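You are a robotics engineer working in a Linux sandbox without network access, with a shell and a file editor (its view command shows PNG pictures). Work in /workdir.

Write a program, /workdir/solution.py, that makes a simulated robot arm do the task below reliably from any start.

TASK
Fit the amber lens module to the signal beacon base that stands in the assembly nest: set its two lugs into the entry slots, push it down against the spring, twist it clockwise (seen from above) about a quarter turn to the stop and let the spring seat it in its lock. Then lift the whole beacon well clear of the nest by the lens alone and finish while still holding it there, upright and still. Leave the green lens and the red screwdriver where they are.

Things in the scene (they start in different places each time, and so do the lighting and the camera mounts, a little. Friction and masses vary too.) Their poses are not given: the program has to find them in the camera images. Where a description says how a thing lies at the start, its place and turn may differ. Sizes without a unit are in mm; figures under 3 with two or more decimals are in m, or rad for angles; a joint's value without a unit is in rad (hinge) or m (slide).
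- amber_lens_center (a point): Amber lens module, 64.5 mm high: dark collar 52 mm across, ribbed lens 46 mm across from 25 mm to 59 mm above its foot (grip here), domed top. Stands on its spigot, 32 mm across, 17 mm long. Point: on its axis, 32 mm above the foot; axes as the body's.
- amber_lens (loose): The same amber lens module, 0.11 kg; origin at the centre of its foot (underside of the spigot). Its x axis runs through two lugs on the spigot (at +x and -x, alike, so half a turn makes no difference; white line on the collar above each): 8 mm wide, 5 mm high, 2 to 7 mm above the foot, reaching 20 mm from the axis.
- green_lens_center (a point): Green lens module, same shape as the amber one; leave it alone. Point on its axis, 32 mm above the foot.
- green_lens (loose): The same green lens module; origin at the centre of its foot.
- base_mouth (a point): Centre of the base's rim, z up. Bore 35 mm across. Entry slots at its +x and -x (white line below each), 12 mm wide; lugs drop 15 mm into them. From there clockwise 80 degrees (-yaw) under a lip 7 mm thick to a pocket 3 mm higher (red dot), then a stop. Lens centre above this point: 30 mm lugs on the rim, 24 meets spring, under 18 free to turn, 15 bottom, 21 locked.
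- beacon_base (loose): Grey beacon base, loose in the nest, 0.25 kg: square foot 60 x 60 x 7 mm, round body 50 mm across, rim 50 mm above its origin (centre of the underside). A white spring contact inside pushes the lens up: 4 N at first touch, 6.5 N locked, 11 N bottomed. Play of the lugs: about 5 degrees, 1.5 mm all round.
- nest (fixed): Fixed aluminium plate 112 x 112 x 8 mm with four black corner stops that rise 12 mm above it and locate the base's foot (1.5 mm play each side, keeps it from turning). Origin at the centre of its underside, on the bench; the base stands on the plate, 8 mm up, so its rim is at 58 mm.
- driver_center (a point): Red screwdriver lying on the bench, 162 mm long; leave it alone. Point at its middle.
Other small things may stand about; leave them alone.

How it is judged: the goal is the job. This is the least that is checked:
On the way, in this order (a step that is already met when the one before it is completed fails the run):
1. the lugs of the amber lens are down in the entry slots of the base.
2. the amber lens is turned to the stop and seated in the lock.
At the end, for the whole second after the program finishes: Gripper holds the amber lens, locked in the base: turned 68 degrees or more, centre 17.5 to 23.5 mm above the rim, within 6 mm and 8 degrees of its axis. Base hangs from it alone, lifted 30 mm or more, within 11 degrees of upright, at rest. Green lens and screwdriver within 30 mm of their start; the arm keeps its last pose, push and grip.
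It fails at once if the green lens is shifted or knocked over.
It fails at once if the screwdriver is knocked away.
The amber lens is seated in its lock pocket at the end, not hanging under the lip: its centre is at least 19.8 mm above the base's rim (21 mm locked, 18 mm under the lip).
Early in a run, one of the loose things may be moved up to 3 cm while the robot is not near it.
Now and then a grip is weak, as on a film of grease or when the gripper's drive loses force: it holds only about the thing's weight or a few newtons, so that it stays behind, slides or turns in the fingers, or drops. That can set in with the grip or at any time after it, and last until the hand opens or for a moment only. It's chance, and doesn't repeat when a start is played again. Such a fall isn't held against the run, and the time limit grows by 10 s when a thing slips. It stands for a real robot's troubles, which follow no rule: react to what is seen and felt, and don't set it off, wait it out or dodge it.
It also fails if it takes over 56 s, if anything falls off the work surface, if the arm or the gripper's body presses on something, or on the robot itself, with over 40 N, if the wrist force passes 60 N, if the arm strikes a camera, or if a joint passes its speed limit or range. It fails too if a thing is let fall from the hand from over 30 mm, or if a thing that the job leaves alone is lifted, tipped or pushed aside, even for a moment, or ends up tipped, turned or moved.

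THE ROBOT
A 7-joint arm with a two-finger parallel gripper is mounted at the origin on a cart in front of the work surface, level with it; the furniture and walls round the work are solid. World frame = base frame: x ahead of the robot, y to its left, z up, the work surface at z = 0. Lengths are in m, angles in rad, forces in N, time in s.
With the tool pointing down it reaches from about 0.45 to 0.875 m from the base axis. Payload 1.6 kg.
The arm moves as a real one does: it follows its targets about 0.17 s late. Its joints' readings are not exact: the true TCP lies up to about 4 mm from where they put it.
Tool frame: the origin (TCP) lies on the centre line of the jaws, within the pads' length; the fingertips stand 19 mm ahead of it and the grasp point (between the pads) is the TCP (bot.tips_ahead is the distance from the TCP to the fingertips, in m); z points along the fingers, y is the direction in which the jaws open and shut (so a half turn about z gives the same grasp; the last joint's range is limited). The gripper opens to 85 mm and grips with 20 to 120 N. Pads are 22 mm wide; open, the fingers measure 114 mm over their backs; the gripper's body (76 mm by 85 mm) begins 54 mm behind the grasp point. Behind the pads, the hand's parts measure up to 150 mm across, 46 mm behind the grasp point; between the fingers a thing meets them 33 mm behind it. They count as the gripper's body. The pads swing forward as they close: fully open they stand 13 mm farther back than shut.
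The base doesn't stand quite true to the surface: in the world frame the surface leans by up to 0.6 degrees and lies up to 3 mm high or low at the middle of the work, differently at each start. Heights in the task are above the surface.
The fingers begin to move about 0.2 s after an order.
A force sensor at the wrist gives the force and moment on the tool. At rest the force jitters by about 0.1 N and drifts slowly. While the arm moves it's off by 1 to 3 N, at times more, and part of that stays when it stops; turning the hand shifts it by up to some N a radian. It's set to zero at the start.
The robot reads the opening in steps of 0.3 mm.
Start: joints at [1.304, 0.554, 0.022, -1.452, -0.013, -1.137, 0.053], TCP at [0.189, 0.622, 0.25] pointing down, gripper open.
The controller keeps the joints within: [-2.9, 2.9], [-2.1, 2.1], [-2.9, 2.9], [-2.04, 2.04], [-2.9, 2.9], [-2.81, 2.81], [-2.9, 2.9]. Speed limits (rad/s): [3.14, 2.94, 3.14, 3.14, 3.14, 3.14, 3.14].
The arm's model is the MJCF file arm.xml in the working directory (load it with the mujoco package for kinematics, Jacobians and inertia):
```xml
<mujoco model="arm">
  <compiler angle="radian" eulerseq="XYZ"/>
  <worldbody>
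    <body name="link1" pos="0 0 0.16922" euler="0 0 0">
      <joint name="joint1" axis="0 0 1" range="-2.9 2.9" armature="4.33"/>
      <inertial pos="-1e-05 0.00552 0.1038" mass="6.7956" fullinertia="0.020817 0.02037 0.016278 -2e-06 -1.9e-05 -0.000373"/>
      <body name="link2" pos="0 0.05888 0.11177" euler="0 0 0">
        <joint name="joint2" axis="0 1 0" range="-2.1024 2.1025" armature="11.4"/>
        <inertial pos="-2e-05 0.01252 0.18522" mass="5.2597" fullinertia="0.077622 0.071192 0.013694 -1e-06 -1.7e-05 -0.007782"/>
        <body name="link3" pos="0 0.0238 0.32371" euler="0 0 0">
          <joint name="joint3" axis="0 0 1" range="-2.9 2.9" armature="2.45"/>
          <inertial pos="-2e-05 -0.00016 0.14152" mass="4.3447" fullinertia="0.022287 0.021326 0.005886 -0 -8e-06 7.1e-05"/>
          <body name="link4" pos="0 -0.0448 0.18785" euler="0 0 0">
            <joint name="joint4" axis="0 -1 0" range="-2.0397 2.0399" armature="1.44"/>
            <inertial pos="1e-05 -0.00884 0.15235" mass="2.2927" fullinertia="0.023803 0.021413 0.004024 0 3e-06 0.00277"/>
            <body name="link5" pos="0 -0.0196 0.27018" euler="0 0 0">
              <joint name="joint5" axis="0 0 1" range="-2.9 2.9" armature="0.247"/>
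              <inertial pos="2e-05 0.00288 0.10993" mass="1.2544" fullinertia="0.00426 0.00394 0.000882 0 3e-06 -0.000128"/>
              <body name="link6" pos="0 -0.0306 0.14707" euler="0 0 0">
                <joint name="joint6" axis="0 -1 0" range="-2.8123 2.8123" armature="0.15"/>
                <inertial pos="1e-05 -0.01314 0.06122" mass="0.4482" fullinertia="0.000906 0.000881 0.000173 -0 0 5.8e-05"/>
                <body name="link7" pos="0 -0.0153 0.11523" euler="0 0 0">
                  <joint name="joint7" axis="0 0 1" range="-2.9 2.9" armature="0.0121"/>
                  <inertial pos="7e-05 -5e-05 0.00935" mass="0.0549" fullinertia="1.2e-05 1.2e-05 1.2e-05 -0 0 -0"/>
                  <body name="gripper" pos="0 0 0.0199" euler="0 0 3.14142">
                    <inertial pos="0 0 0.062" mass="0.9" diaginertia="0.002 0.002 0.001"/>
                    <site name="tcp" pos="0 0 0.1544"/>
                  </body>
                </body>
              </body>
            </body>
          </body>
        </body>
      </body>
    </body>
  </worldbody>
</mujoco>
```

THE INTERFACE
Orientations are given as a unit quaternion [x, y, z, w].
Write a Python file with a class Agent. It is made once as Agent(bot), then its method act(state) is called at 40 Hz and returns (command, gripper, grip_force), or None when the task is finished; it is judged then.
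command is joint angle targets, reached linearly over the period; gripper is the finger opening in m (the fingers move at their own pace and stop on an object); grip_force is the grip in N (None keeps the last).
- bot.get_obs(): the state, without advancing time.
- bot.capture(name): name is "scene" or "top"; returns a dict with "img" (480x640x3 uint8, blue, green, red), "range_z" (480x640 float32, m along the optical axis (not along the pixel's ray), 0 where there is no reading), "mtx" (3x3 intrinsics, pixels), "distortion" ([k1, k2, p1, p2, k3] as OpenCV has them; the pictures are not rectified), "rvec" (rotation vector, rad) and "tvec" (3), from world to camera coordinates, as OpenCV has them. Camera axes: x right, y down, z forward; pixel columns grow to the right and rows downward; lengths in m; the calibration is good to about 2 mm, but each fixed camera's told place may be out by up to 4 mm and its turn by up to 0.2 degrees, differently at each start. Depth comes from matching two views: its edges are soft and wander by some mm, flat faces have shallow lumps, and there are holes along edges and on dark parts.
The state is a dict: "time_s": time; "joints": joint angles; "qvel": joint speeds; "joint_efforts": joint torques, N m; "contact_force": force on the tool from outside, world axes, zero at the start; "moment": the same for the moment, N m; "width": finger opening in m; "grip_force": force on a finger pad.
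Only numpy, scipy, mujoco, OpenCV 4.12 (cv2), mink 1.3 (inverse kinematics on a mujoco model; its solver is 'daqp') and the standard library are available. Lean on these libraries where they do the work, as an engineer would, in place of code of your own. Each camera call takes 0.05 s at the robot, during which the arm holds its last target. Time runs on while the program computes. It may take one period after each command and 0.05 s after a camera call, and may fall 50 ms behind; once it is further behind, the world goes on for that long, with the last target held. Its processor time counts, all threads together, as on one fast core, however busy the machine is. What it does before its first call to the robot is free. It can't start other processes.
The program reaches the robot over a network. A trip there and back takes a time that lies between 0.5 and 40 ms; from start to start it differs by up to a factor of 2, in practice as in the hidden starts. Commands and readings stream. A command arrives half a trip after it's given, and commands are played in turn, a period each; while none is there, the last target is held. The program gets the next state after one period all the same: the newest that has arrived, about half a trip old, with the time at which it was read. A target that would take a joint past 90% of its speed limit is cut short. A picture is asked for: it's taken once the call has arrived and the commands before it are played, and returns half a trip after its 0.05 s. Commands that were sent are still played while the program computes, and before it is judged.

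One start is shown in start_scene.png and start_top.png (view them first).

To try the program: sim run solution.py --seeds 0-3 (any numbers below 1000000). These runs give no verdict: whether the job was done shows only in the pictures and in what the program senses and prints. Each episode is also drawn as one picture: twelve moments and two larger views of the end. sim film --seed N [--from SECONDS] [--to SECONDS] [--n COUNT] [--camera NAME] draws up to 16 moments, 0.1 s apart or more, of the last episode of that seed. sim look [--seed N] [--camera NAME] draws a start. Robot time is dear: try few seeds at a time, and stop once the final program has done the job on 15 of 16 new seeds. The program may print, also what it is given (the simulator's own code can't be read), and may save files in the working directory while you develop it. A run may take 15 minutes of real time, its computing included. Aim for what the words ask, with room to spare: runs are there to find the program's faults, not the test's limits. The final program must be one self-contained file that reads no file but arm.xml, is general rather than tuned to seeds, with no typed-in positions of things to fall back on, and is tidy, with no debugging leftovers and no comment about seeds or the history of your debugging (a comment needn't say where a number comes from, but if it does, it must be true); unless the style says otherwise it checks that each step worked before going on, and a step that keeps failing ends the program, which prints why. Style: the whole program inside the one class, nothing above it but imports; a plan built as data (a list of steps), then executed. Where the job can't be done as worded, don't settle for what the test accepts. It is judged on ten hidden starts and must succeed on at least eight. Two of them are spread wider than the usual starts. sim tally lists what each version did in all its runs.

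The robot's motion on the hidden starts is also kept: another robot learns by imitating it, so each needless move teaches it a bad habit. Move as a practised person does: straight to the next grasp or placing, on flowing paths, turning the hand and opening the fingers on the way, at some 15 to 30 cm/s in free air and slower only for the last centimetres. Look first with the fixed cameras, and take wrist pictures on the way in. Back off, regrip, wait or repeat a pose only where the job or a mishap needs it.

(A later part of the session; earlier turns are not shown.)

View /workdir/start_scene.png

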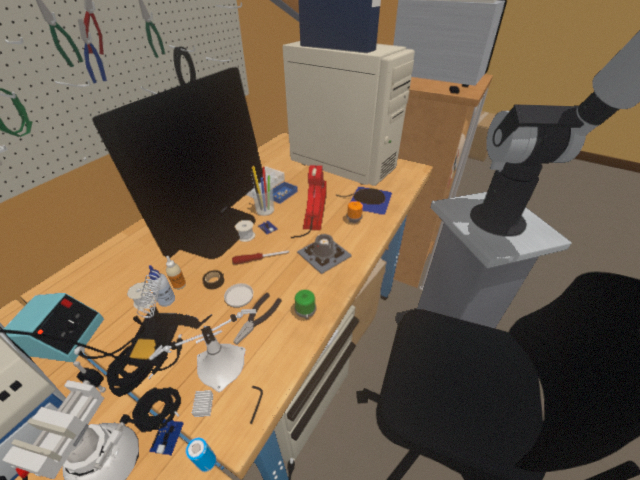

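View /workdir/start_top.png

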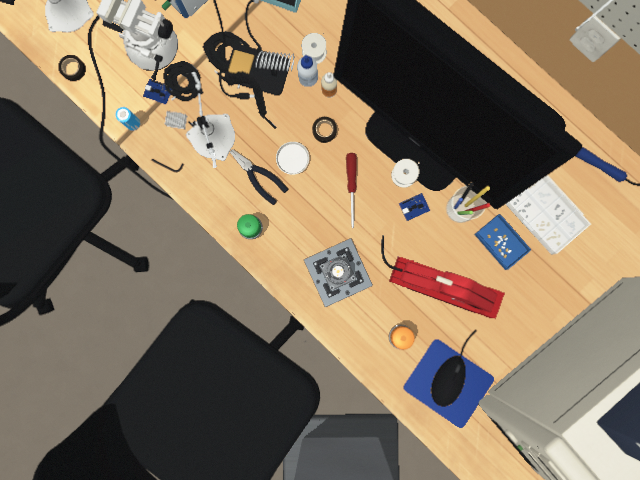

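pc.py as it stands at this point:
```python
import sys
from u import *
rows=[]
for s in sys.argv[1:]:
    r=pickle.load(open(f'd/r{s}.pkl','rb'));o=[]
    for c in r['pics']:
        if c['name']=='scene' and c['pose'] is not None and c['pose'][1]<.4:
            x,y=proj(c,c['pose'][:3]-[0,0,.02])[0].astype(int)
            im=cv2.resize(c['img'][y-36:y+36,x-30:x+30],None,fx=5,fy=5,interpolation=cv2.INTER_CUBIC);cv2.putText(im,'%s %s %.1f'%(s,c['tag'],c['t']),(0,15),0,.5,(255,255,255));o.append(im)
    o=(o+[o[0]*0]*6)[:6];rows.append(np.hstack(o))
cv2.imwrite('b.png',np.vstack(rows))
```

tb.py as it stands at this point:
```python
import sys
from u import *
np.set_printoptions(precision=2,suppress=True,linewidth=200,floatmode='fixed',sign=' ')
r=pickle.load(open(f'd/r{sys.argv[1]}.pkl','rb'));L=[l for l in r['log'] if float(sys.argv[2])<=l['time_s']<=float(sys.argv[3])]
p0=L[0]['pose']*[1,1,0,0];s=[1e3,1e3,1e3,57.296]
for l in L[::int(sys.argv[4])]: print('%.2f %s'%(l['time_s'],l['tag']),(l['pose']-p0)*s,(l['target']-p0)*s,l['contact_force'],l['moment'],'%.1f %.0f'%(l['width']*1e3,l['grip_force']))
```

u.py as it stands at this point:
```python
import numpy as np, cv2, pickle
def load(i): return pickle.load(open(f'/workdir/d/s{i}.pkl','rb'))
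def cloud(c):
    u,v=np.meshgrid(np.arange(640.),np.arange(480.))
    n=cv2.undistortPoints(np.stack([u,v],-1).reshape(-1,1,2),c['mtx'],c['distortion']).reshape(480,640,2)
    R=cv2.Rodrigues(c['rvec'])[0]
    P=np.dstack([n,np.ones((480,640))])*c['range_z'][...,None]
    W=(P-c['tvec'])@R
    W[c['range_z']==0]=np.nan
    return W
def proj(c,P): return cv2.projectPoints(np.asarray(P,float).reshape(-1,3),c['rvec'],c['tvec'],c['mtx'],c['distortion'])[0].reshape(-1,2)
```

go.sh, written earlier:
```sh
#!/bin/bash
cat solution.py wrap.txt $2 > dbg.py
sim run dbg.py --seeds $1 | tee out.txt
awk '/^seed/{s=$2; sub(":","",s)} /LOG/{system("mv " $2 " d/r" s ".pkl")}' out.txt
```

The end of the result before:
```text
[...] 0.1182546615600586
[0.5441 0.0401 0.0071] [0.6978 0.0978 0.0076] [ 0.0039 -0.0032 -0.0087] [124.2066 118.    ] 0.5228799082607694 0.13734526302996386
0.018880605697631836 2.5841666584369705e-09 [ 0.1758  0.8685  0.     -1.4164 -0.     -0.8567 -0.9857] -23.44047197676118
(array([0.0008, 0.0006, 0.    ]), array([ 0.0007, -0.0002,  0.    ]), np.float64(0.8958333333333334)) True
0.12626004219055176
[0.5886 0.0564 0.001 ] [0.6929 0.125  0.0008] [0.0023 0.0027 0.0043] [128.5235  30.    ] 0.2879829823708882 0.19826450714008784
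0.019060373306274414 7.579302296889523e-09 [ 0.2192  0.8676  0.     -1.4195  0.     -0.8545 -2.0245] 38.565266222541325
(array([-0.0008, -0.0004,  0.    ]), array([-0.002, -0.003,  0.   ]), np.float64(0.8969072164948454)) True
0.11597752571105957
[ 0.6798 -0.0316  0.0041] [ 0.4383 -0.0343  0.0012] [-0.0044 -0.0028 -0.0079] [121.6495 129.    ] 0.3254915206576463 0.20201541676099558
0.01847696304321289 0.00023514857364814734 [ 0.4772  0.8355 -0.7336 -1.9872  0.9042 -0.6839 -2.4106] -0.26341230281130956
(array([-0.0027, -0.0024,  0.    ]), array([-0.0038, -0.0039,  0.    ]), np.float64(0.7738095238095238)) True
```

```bash
cd /workdir; ./go.sh 2-7 | grep -v -e LOG -e drawn -e printed
```

```text
seed 2: ran (15.26 s, 0.05 s of it while the program computed)
  peaks (forces smoothed over 0.04 s; joint_speed as a share of its limit): {'wrist_N': 22.45, 'joint_speed': 0.3}
      lens [0.6934 0.1696 0.0048] nest [0.6074 0.0007 0.0032] lug 116 slot 115 score 1.30 next 0.08
      lens [0.7081 0.1798 0.0049] nest [0.6074 0.0007 0.0032] lug 116 slot 115 score 0.83 next 0.17
      4.5 grasp seen (array([ 1.9, -0.5]), array([ 1.6, -0.4]), 0.9) h 1.8
      6.5 carry seen (array([-1.9, -0.3]), array([-2.3, -3.8]), 0.97) h 85.9
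      8.6 insert seen (array([-0. ,  0.3]), array([-1.8, -3. ]), 0.96) h 41.3
      twist 84.3 xy [-0.9  1.4]
      rise 6.0
      end drop -3.3 Fz -3.8 in nest False
    Done: the beacon hangs from the locked lens.
seed 3: ran (22.17 s, 0.07 s of it while the program computed)
  peaks (forces smoothed over 0.04 s; joint_speed as a share of its limit): {'wrist_N': 25.15, 'joint_speed': 0.49}
      lens [ 0.6486  0.056  -0.0046] nest [ 0.5153 -0.0241 -0.0059] lug 53 slot 138 score 0.90 next 0.15
      lens [ 0.6696  0.0477 -0.0044] nest [ 0.5153 -0.0241 -0.0059] lug 52 slot 138 score 0.52 next 0.09
      4.7 grasp seen (array([25.9, -3.3]), array([13.4, -4.8]), 0.11) h 1.6
      7.0 carry seen (array([-18.5,  -0.8]), array([-16.6,   2. ]), 0.62) h 87.6
      8.2 insert seen (array([1. , 2.4]), array([1.6, 0.6]), 0.56) h 57.3
    8.2 s, insert: lens stands on the rim
      8.5 feel for slots seen (array([0.6, 1.1]), array([1.1, 0.3]), 0.56) h 57.0
      15.9 insert seen (array([1.9, 2.4]), array([2. , 1.1]), 0.52) h 41.0
      twist 80.1 xy [-2.   0.6]
      rise 5.7
      end drop 2.2 Fz -4.0 in nest False
    Done: the beacon hangs from the locked lens.
seed 4: ran (19.42 s, 0.05 s of it while the program computed)
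  peaks (forces smoothed over 0.04 s; joint_speed as a share of its limit): {'wrist_N': 43.09, 'joint_speed': 0.32}
      lens [0.4815 0.0187 0.0022] nest [0.686  0.0127 0.0005] lug 79 slot 115 score 0.60 next 0.08
    3.6 s, reach: hand bumped on the way in
      4.0 relocate seen (array([-6.6, 10. ]), array([-7.6,  9.7]), 0.87) h 1.7
      lens [0.4787 0.0302 0.0022] nest [0.686  0.0127 0.0005] lug 81 slot 115 score 0.58 next 0.11
      8.4 grasp seen (array([-1.3, -0.3]), array([-2.8, -1.2]), 1.0) h 1.7
      10.4 carry seen (array([-2.7,  1.9]), array([-3.3,  0.7]), 0.88) h 86.8
      12.6 insert seen (array([ 0. , -0.3]), array([-0.4, -2.1]), 0.95) h 41.9
      twist 86.1 xy [-2.3  4.2]
      rise 6.0
      end drop -2.8 Fz -3.9 in nest False
    Done: the beacon hangs from the locked lens.
seed 5: ran (15.42 s, 0.05 s of it while the program computed)
  peaks (forces smoothed over 0.04 s; joint_speed as a share of its limit): {'wrist_N': 24.25, 'joint_speed': 0.3}
      lens [0.6978 0.0978 0.0076] nest [0.5441 0.0401 0.0071] lug 118 slot 124 score 0.50 next 0.15
      4.7 grasp seen (array([3.4, 0.1]), array([ 3.8, -0.8]), 0.75) h 0.4
      6.5 carry seen (array([-2.2,  0. ]), array([-3.3, -3.1]), 1.0) h 86.4
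      8.6 insert seen (array([-0.5, -0.1]), array([-0.3, -1.2]), 0.87) h 41.0
      twist 85.8 xy [-2.8  4. ]
      rise 6.0
      end drop -3.0 Fz -3.1 in nest False
    Done: the beacon hangs from the locked lens.
seed 6: ran (16.72 s, 0.05 s of it while the program computed)
  peaks (forces smoothed over 0.04 s; joint_speed as a share of its limit): {'wrist_N': 28.17, 'joint_speed': 0.4}
      lens [0.6929 0.125  0.0008] nest [0.5886 0.0564 0.001 ] lug 30 slot 129 score 0.27 next 0.18
      4.6 grasp seen (array([-12.7,   6.3]), array([-12.8,   5.6]), 0.38) h -0.2
      6.8 carry seen (array([18.1, -9. ]), array([17.1, -9.2]), 0.7) h 87.4
      8.1 insert seen (array([0.2, 1.7]), array([-0.5, -0.4]), 0.63) h 56.1
    8.1 s, insert: lens stands on the rim
      8.4 feel for slots seen (array([0.7, 3.2]), array([0.2, 0.8]), 0.62) h 57.0
      10.4 insert seen (array([0.2, 0. ]), array([-1.5, -2.1]), 0.66) h 42.6
      twist 81.0 xy [-0.1  3.5]
      rise 6.1
      end drop -9.8 Fz -3.0 in nest False
    Done: the beacon hangs from the locked lens.
seed 7: ran (16.0 s, 0.05 s of it while the program computed)
  peaks (forces smoothed over 0.04 s; joint_speed as a share of its limit): {'wrist_N': 21.67, 'joint_speed': 0.65}
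      lens [ 0.4383 -0.0343  0.0012] nest [ 0.6798 -0.0316  0.0041] lug 129 slot 122 score 0.35 next 0.20
      4.5 grasp seen (array([-5.8,  0.2]), array([-5.9, -2.3]), 0.57) h -3.0
      6.6 carry seen (array([ 4.6, -3.2]), array([ 4.5, -5.5]), 0.88) h 86.1
      9.2 insert seen (array([0.3, 0.3]), array([-0.2, -1.2]), 0.87) h 39.7
      twist 86.1 xy [-2.3  2. ]
      rise 5.9
      end drop -1.4 Fz -3.9 in nest False
    Done: the beacon hangs from the locked lens.
6 run
```

```bash
cd /workdir; python3 pc.py 3 6 7 4; python3 tb.py 4 2.2 4.2 2; cat > v4.py <<'E'
from u import *
r=pickle.load(open('d/r4.pkl','rb'));o=[]
for c in r['pics'][:6]:
    print(c['name'],c['t'],c['tag'],c['pose'])
    x,y=proj(c,[.48,.02,.03])[0].astype(int)
    o.append(cv2.resize(c['img'][y-70:y+70,x-70:x+70],None,fx=3.5,fy=3.5,interpolation=cv2.INTER_CUBIC))
cv2.imwrite('a.png',np.vstack([np.hstack(o[:3]),np.hstack(o[3:])]))
E
python3 v4.py
```

View /workdir/a.png

View /workdir/b.png

```text
2.22 reach [  0.00   0.00 172.09 -28.57] [ 23.78 -49.54 161.36 -30.20] [-0.23  1.41  0.31] [ 0.03  0.00 -0.02] 80.1 0
2.27 reach [  6.20 -12.53 169.50 -28.97] [ 29.93 -62.12 158.77 -30.59] [-0.33  0.25 -0.34] [ 0.01 -0.00 -0.01] 80.1 0
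2.32 reach [ 12.41 -25.07 166.91 -29.36] [ 36.07 -74.69 156.18 -30.98] [-0.94  1.75  0.38] [ 0.02  0.00 -0.00] 80.1 0
2.37 reach [ 18.61 -37.63 164.32 -29.76] [ 42.22 -87.27 153.59 -31.37] [ 0.39  0.23 -0.26] [ 0.02  0.00  0.01] 80.1 0
2.42 reach [ 24.81 -50.19 161.74 -30.15] [ 48.37 -99.85 151.00 -31.76] [-0.17  0.90 -0.77] [ 0.04 -0.02  0.00] 80.1 0
2.47 reach [ 31.21 -63.30 159.36 -30.61] [  54.52 -112.43  148.41  -32.16] [ 0.30  0.06  0.31] [ 0.01 -0.00  0.01] 80.1 0
2.52 reach [ 45.69 -92.77 153.47 -31.73] [  60.67 -125.00  145.82  -32.55] [ 0.11  0.17  0.62] [ 0.01 -0.02 -0.01] 80.1 0
2.63 reach [  50.86 -103.75  151.25  -32.15] [  66.82 -137.58  143.23  -32.94] [ 0.36 -0.83  0.54] [-0.09 -0.04  0.01] 80.1 0
2.68 reach [  54.58 -112.02  149.58  -32.44] [  72.94 -150.10  140.65  -33.33] [-0.53  1.25  0.95] [ 0.03  0.03  0.00] 80.1 0
2.73 reach [  58.50 -120.34  147.65  -32.64] [  78.89 -162.26  138.14  -33.71] [ 0.14  1.52  0.55] [ 0.05  0.02 -0.00] 80.1 0
2.78 reach [  63.19 -129.90  145.32  -32.87] [  84.52 -173.77  135.72  -34.07] [-0.87  0.90  0.46] [ 0.04  0.01 -0.01] 80.1 0
2.83 reach [  68.38 -140.57  142.79  -33.17] [  89.70 -184.38  133.18  -34.40] [ 0.82  1.16 -0.02] [ 0.04  0.01  0.00] 80.1 0
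2.88 reach [  73.76 -151.92  140.22  -33.52] [  94.35 -193.89  130.32  -34.69] [-0.61  1.62  0.32] [ 0.03 -0.00  0.01] 80.1 0
2.93 reach [  79.12 -163.36  137.70  -33.90] [  98.40 -202.17  126.98  -34.95] [-0.37  1.85  0.61] [ 0.01 -0.01 -0.00] 80.1 0
2.98 reach [  84.26 -174.37  135.18  -34.25] [ 101.81 -209.13  123.05  -35.17] [-0.16  1.48 -0.32] [-0.00 -0.00 -0.00] 80.1 0
3.03 reach [  88.99 -184.58  132.53  -34.58] [ 104.55 -214.75  118.49  -35.34] [-0.20  0.72 -0.62] [-0.00 -0.01  0.01] 80.1 0
3.08 reach [  93.19 -193.87  129.58  -34.91] [ 106.66 -219.06  113.28  -35.48] [ 0.05  0.69 -0.90] [-0.01 -0.02 -0.00] 80.1 0
3.13 reach [  97.08 -202.02  126.53  -35.20] [ 108.16 -222.13  107.47  -35.57] [-0.16  1.52  0.97] [-0.02 -0.01 -0.01] 80.1 0
3.18 reach [ 100.57 -208.91  122.95  -35.43] [ 109.13 -224.10  101.15  -35.63] [ 1.15  0.16  1.00] [-0.03 -0.02 -0.00] 80.1 0
3.23 reach [ 103.68 -214.44  118.70  -35.61] [ 109.65 -225.18   94.47  -35.67] [ 0.67  0.40 -0.29] [-0.01 -0.01  0.01] 80.1 0
3.28 reach [ 106.43 -218.65  113.80  -35.73] [ 109.85 -225.59   87.62  -35.68] [ 0.89  0.84  0.86] [ 0.01 -0.01  0.01] 80.1 0
3.33 reach [ 108.35 -221.85  108.17  -35.78] [ 109.89 -225.65   80.84  -35.68] [ 1.00  0.29  0.52] [-0.00 -0.01  0.01] 80.1 0
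3.38 reach [ 109.38 -224.18  101.80  -35.73] [ 109.89 -225.65   74.37  -35.68] [ 1.36  0.93  0.34] [ 0.00 -0.01  0.01] 80.1 0
3.43 reach [ 109.78 -225.13   94.81  -35.74] [ 109.89 -225.65   68.46  -35.68] [ 1.45  0.09  0.07] [ 0.01 -0.02  0.01] 80.1 0
3.48 reach [ 109.82 -225.44   87.61  -35.73] [ 109.89 -225.65   63.28  -35.68] [ 0.58  1.43 -0.25] [ 0.02 -0.02  0.01] 80.1 0
3.53 reach [ 109.72 -225.48   80.56  -35.70] [ 109.89 -225.65   58.95  -35.68] [ 0.16  1.29  0.16] [ 0.03 -0.00  0.02] 80.1 0
3.58 release [ 110.08 -225.62   74.15  -35.67] [ 109.98 -225.64   65.64  -35.68] [-1.57 -2.71 39.43] [-1.85 -1.99 -0.11] 80.1 22
3.63 release [ 117.46 -228.43   71.06  -35.53] [ 109.98 -225.64   65.64  -35.68] [10.27 -8.46 45.99] [-2.81 -3.43 -0.19] 80.1 24
3.68 release [ 117.00 -228.42   67.72  -35.70] [ 109.98 -225.64   65.64  -35.68] [-0.15  0.26 -0.79] [-0.01 -0.03  0.00] 80.1 0
3.73 release [ 110.85 -226.50   64.56  -35.78] [ 109.98 -225.64   65.64  -35.68] [-0.63  1.50  0.15] [ 0.07  0.09  0.01] 80.1 0
3.78 release [ 109.05 -225.73   63.59  -35.72] [ 109.98 -225.64   65.64  -35.68] [-0.27  1.52 -0.07] [ 0.05  0.02 -0.01] 80.1 0
3.83 release [ 109.10 -225.42   63.71  -35.70] [ 109.98 -225.64   65.64  -35.68] [ 0.43  1.30  0.33] [ 0.03 -0.03 -0.00] 80.1 0
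3.88 relocate [ 109.37 -225.36   64.67  -35.69] [ 109.98 -225.64   65.65  -35.68] [-0.01  1.08 -0.21] [ 0.03 -0.03 -0.00] 80.1 0
4.00 relocate [ 109.43 -225.38   64.99  -35.68] [ 109.98 -225.64   66.06  -35.68] [-0.02  0.77 -0.17] [ 0.01 -0.01 -0.00] 80.1 0
4.05 relocate [ 109.47 -225.40   65.21  -35.67] [ 109.98 -225.64   67.48  -35.68] [ 0.12  0.87 -0.15] [ 0.05 -0.01  0.00] 80.1 0
4.10 relocate [ 109.43 -225.39   65.37  -35.67] [ 109.98 -225.64   70.39  -35.68] [-0.04  0.88 -0.27] [ 0.03 -0.01 -0.00] 80.1 0
4.15 relocate [ 109.29 -225.33   65.69  -35.67] [ 109.98 -225.64   75.13  -35.68] [-0.12  0.64 -0.18] [ 0.03 -0.01  0.00] 80.1 0
4.20 relocate [ 109.05 -225.34   66.59  -35.67] [ 109.98 -225.64   81.85  -35.68] [ 0.21  0.61 -0.57] [ 0.02 -0.03  0.00] 80.1 0
top 0.0583 survey [ 0.18865393  0.62150903  0.24944104 -0.29465241]
scene 0.1167 survey [ 0.18865394  0.62151049  0.24943801 -0.29465108]
top 2.5833 reach [ 0.41964439  0.15065366  0.15347226 -0.55385986]
scene 3.95 relocate [ 0.48332625  0.01807183  0.06466535 -0.62289072]
top 6.0167 relocate [ 0.48163627  0.19445165  0.19994729 -0.15589924]
scene 6.075 relocate [ 0.48165823  0.19502146  0.19998492 -0.1541766 ]
```

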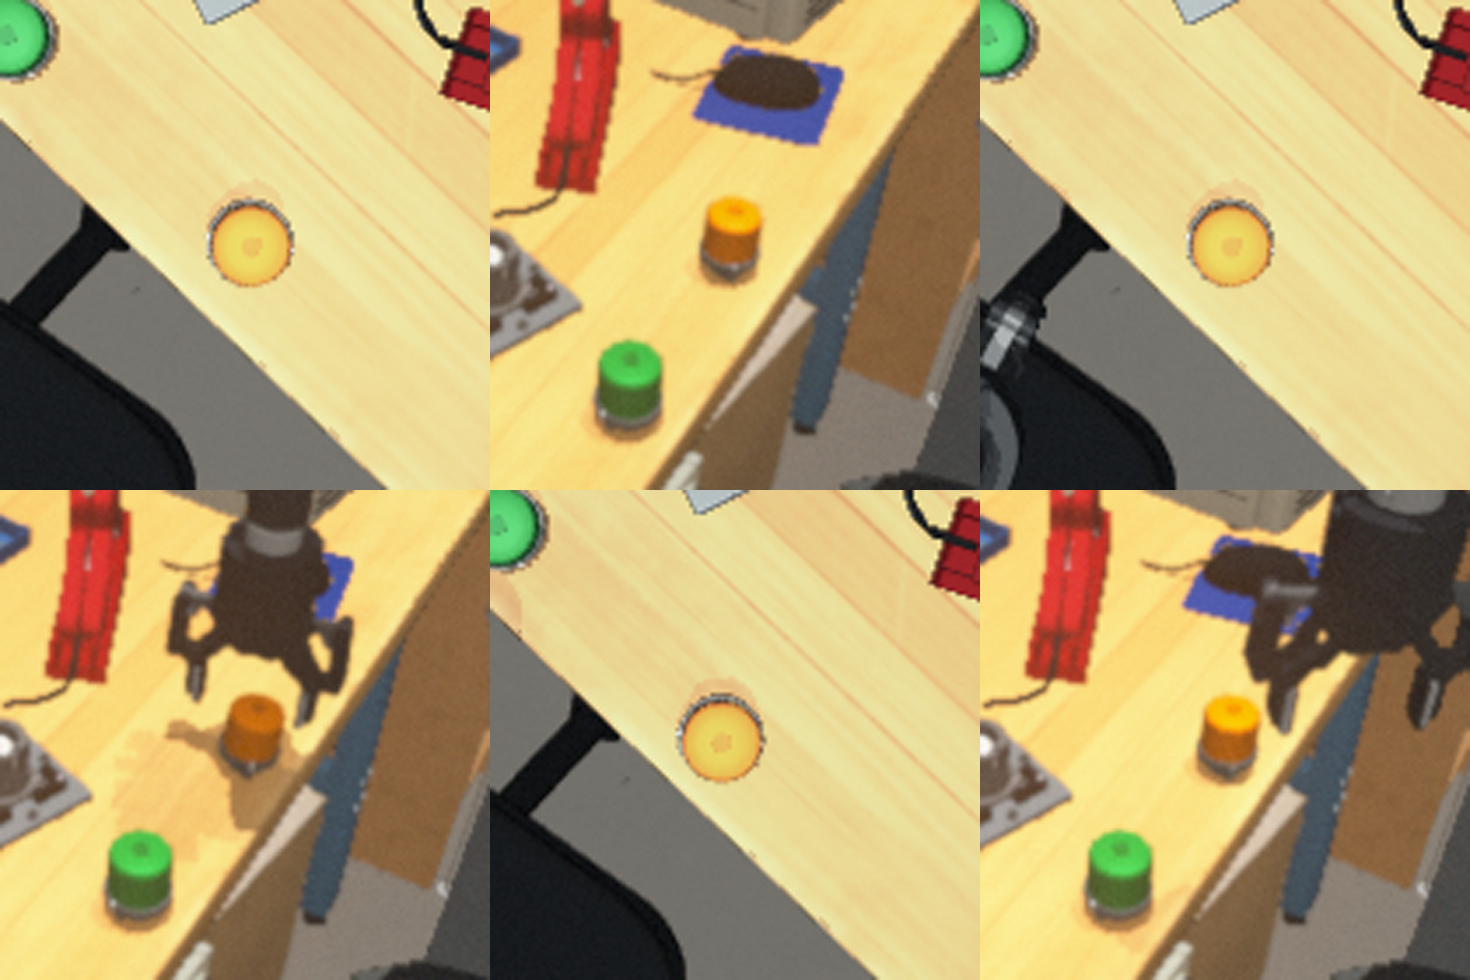

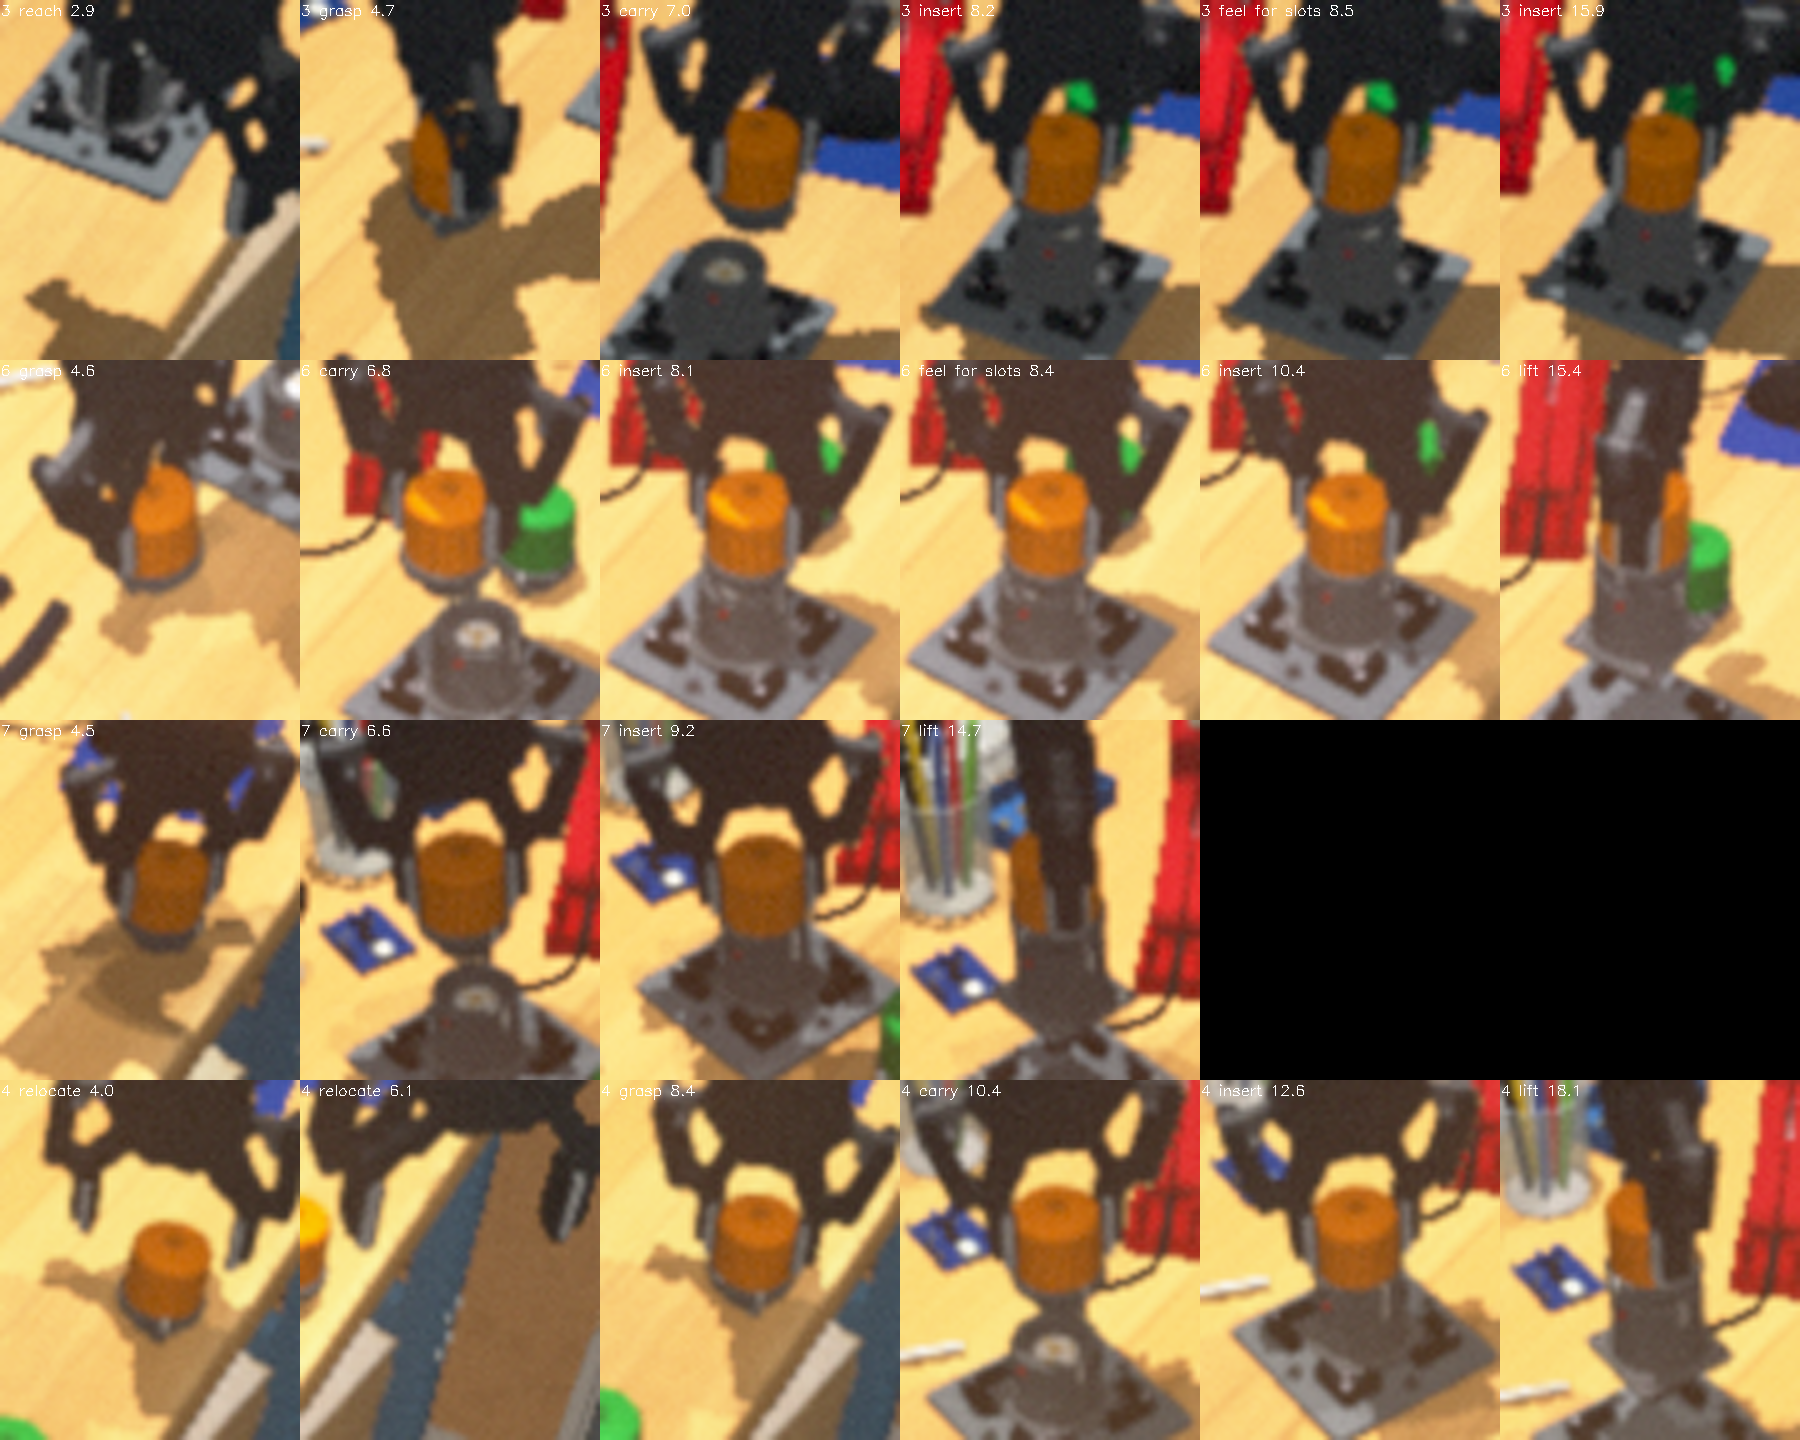

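```bash
cd /workdir; sim film --seed 4 --from 2.5 --to 4.0 --n 16 --camera scene; sim film --seed 3 --from 0.2 --to 3.2 --n 16 --camera top
```

```text
picture: /workdir/pics/part_0_4.png
picture: /workdir/pics/part_1_3.png
```

View /workdir/pics/part_0_4.png

View /workdir/pics/part_1_3.png

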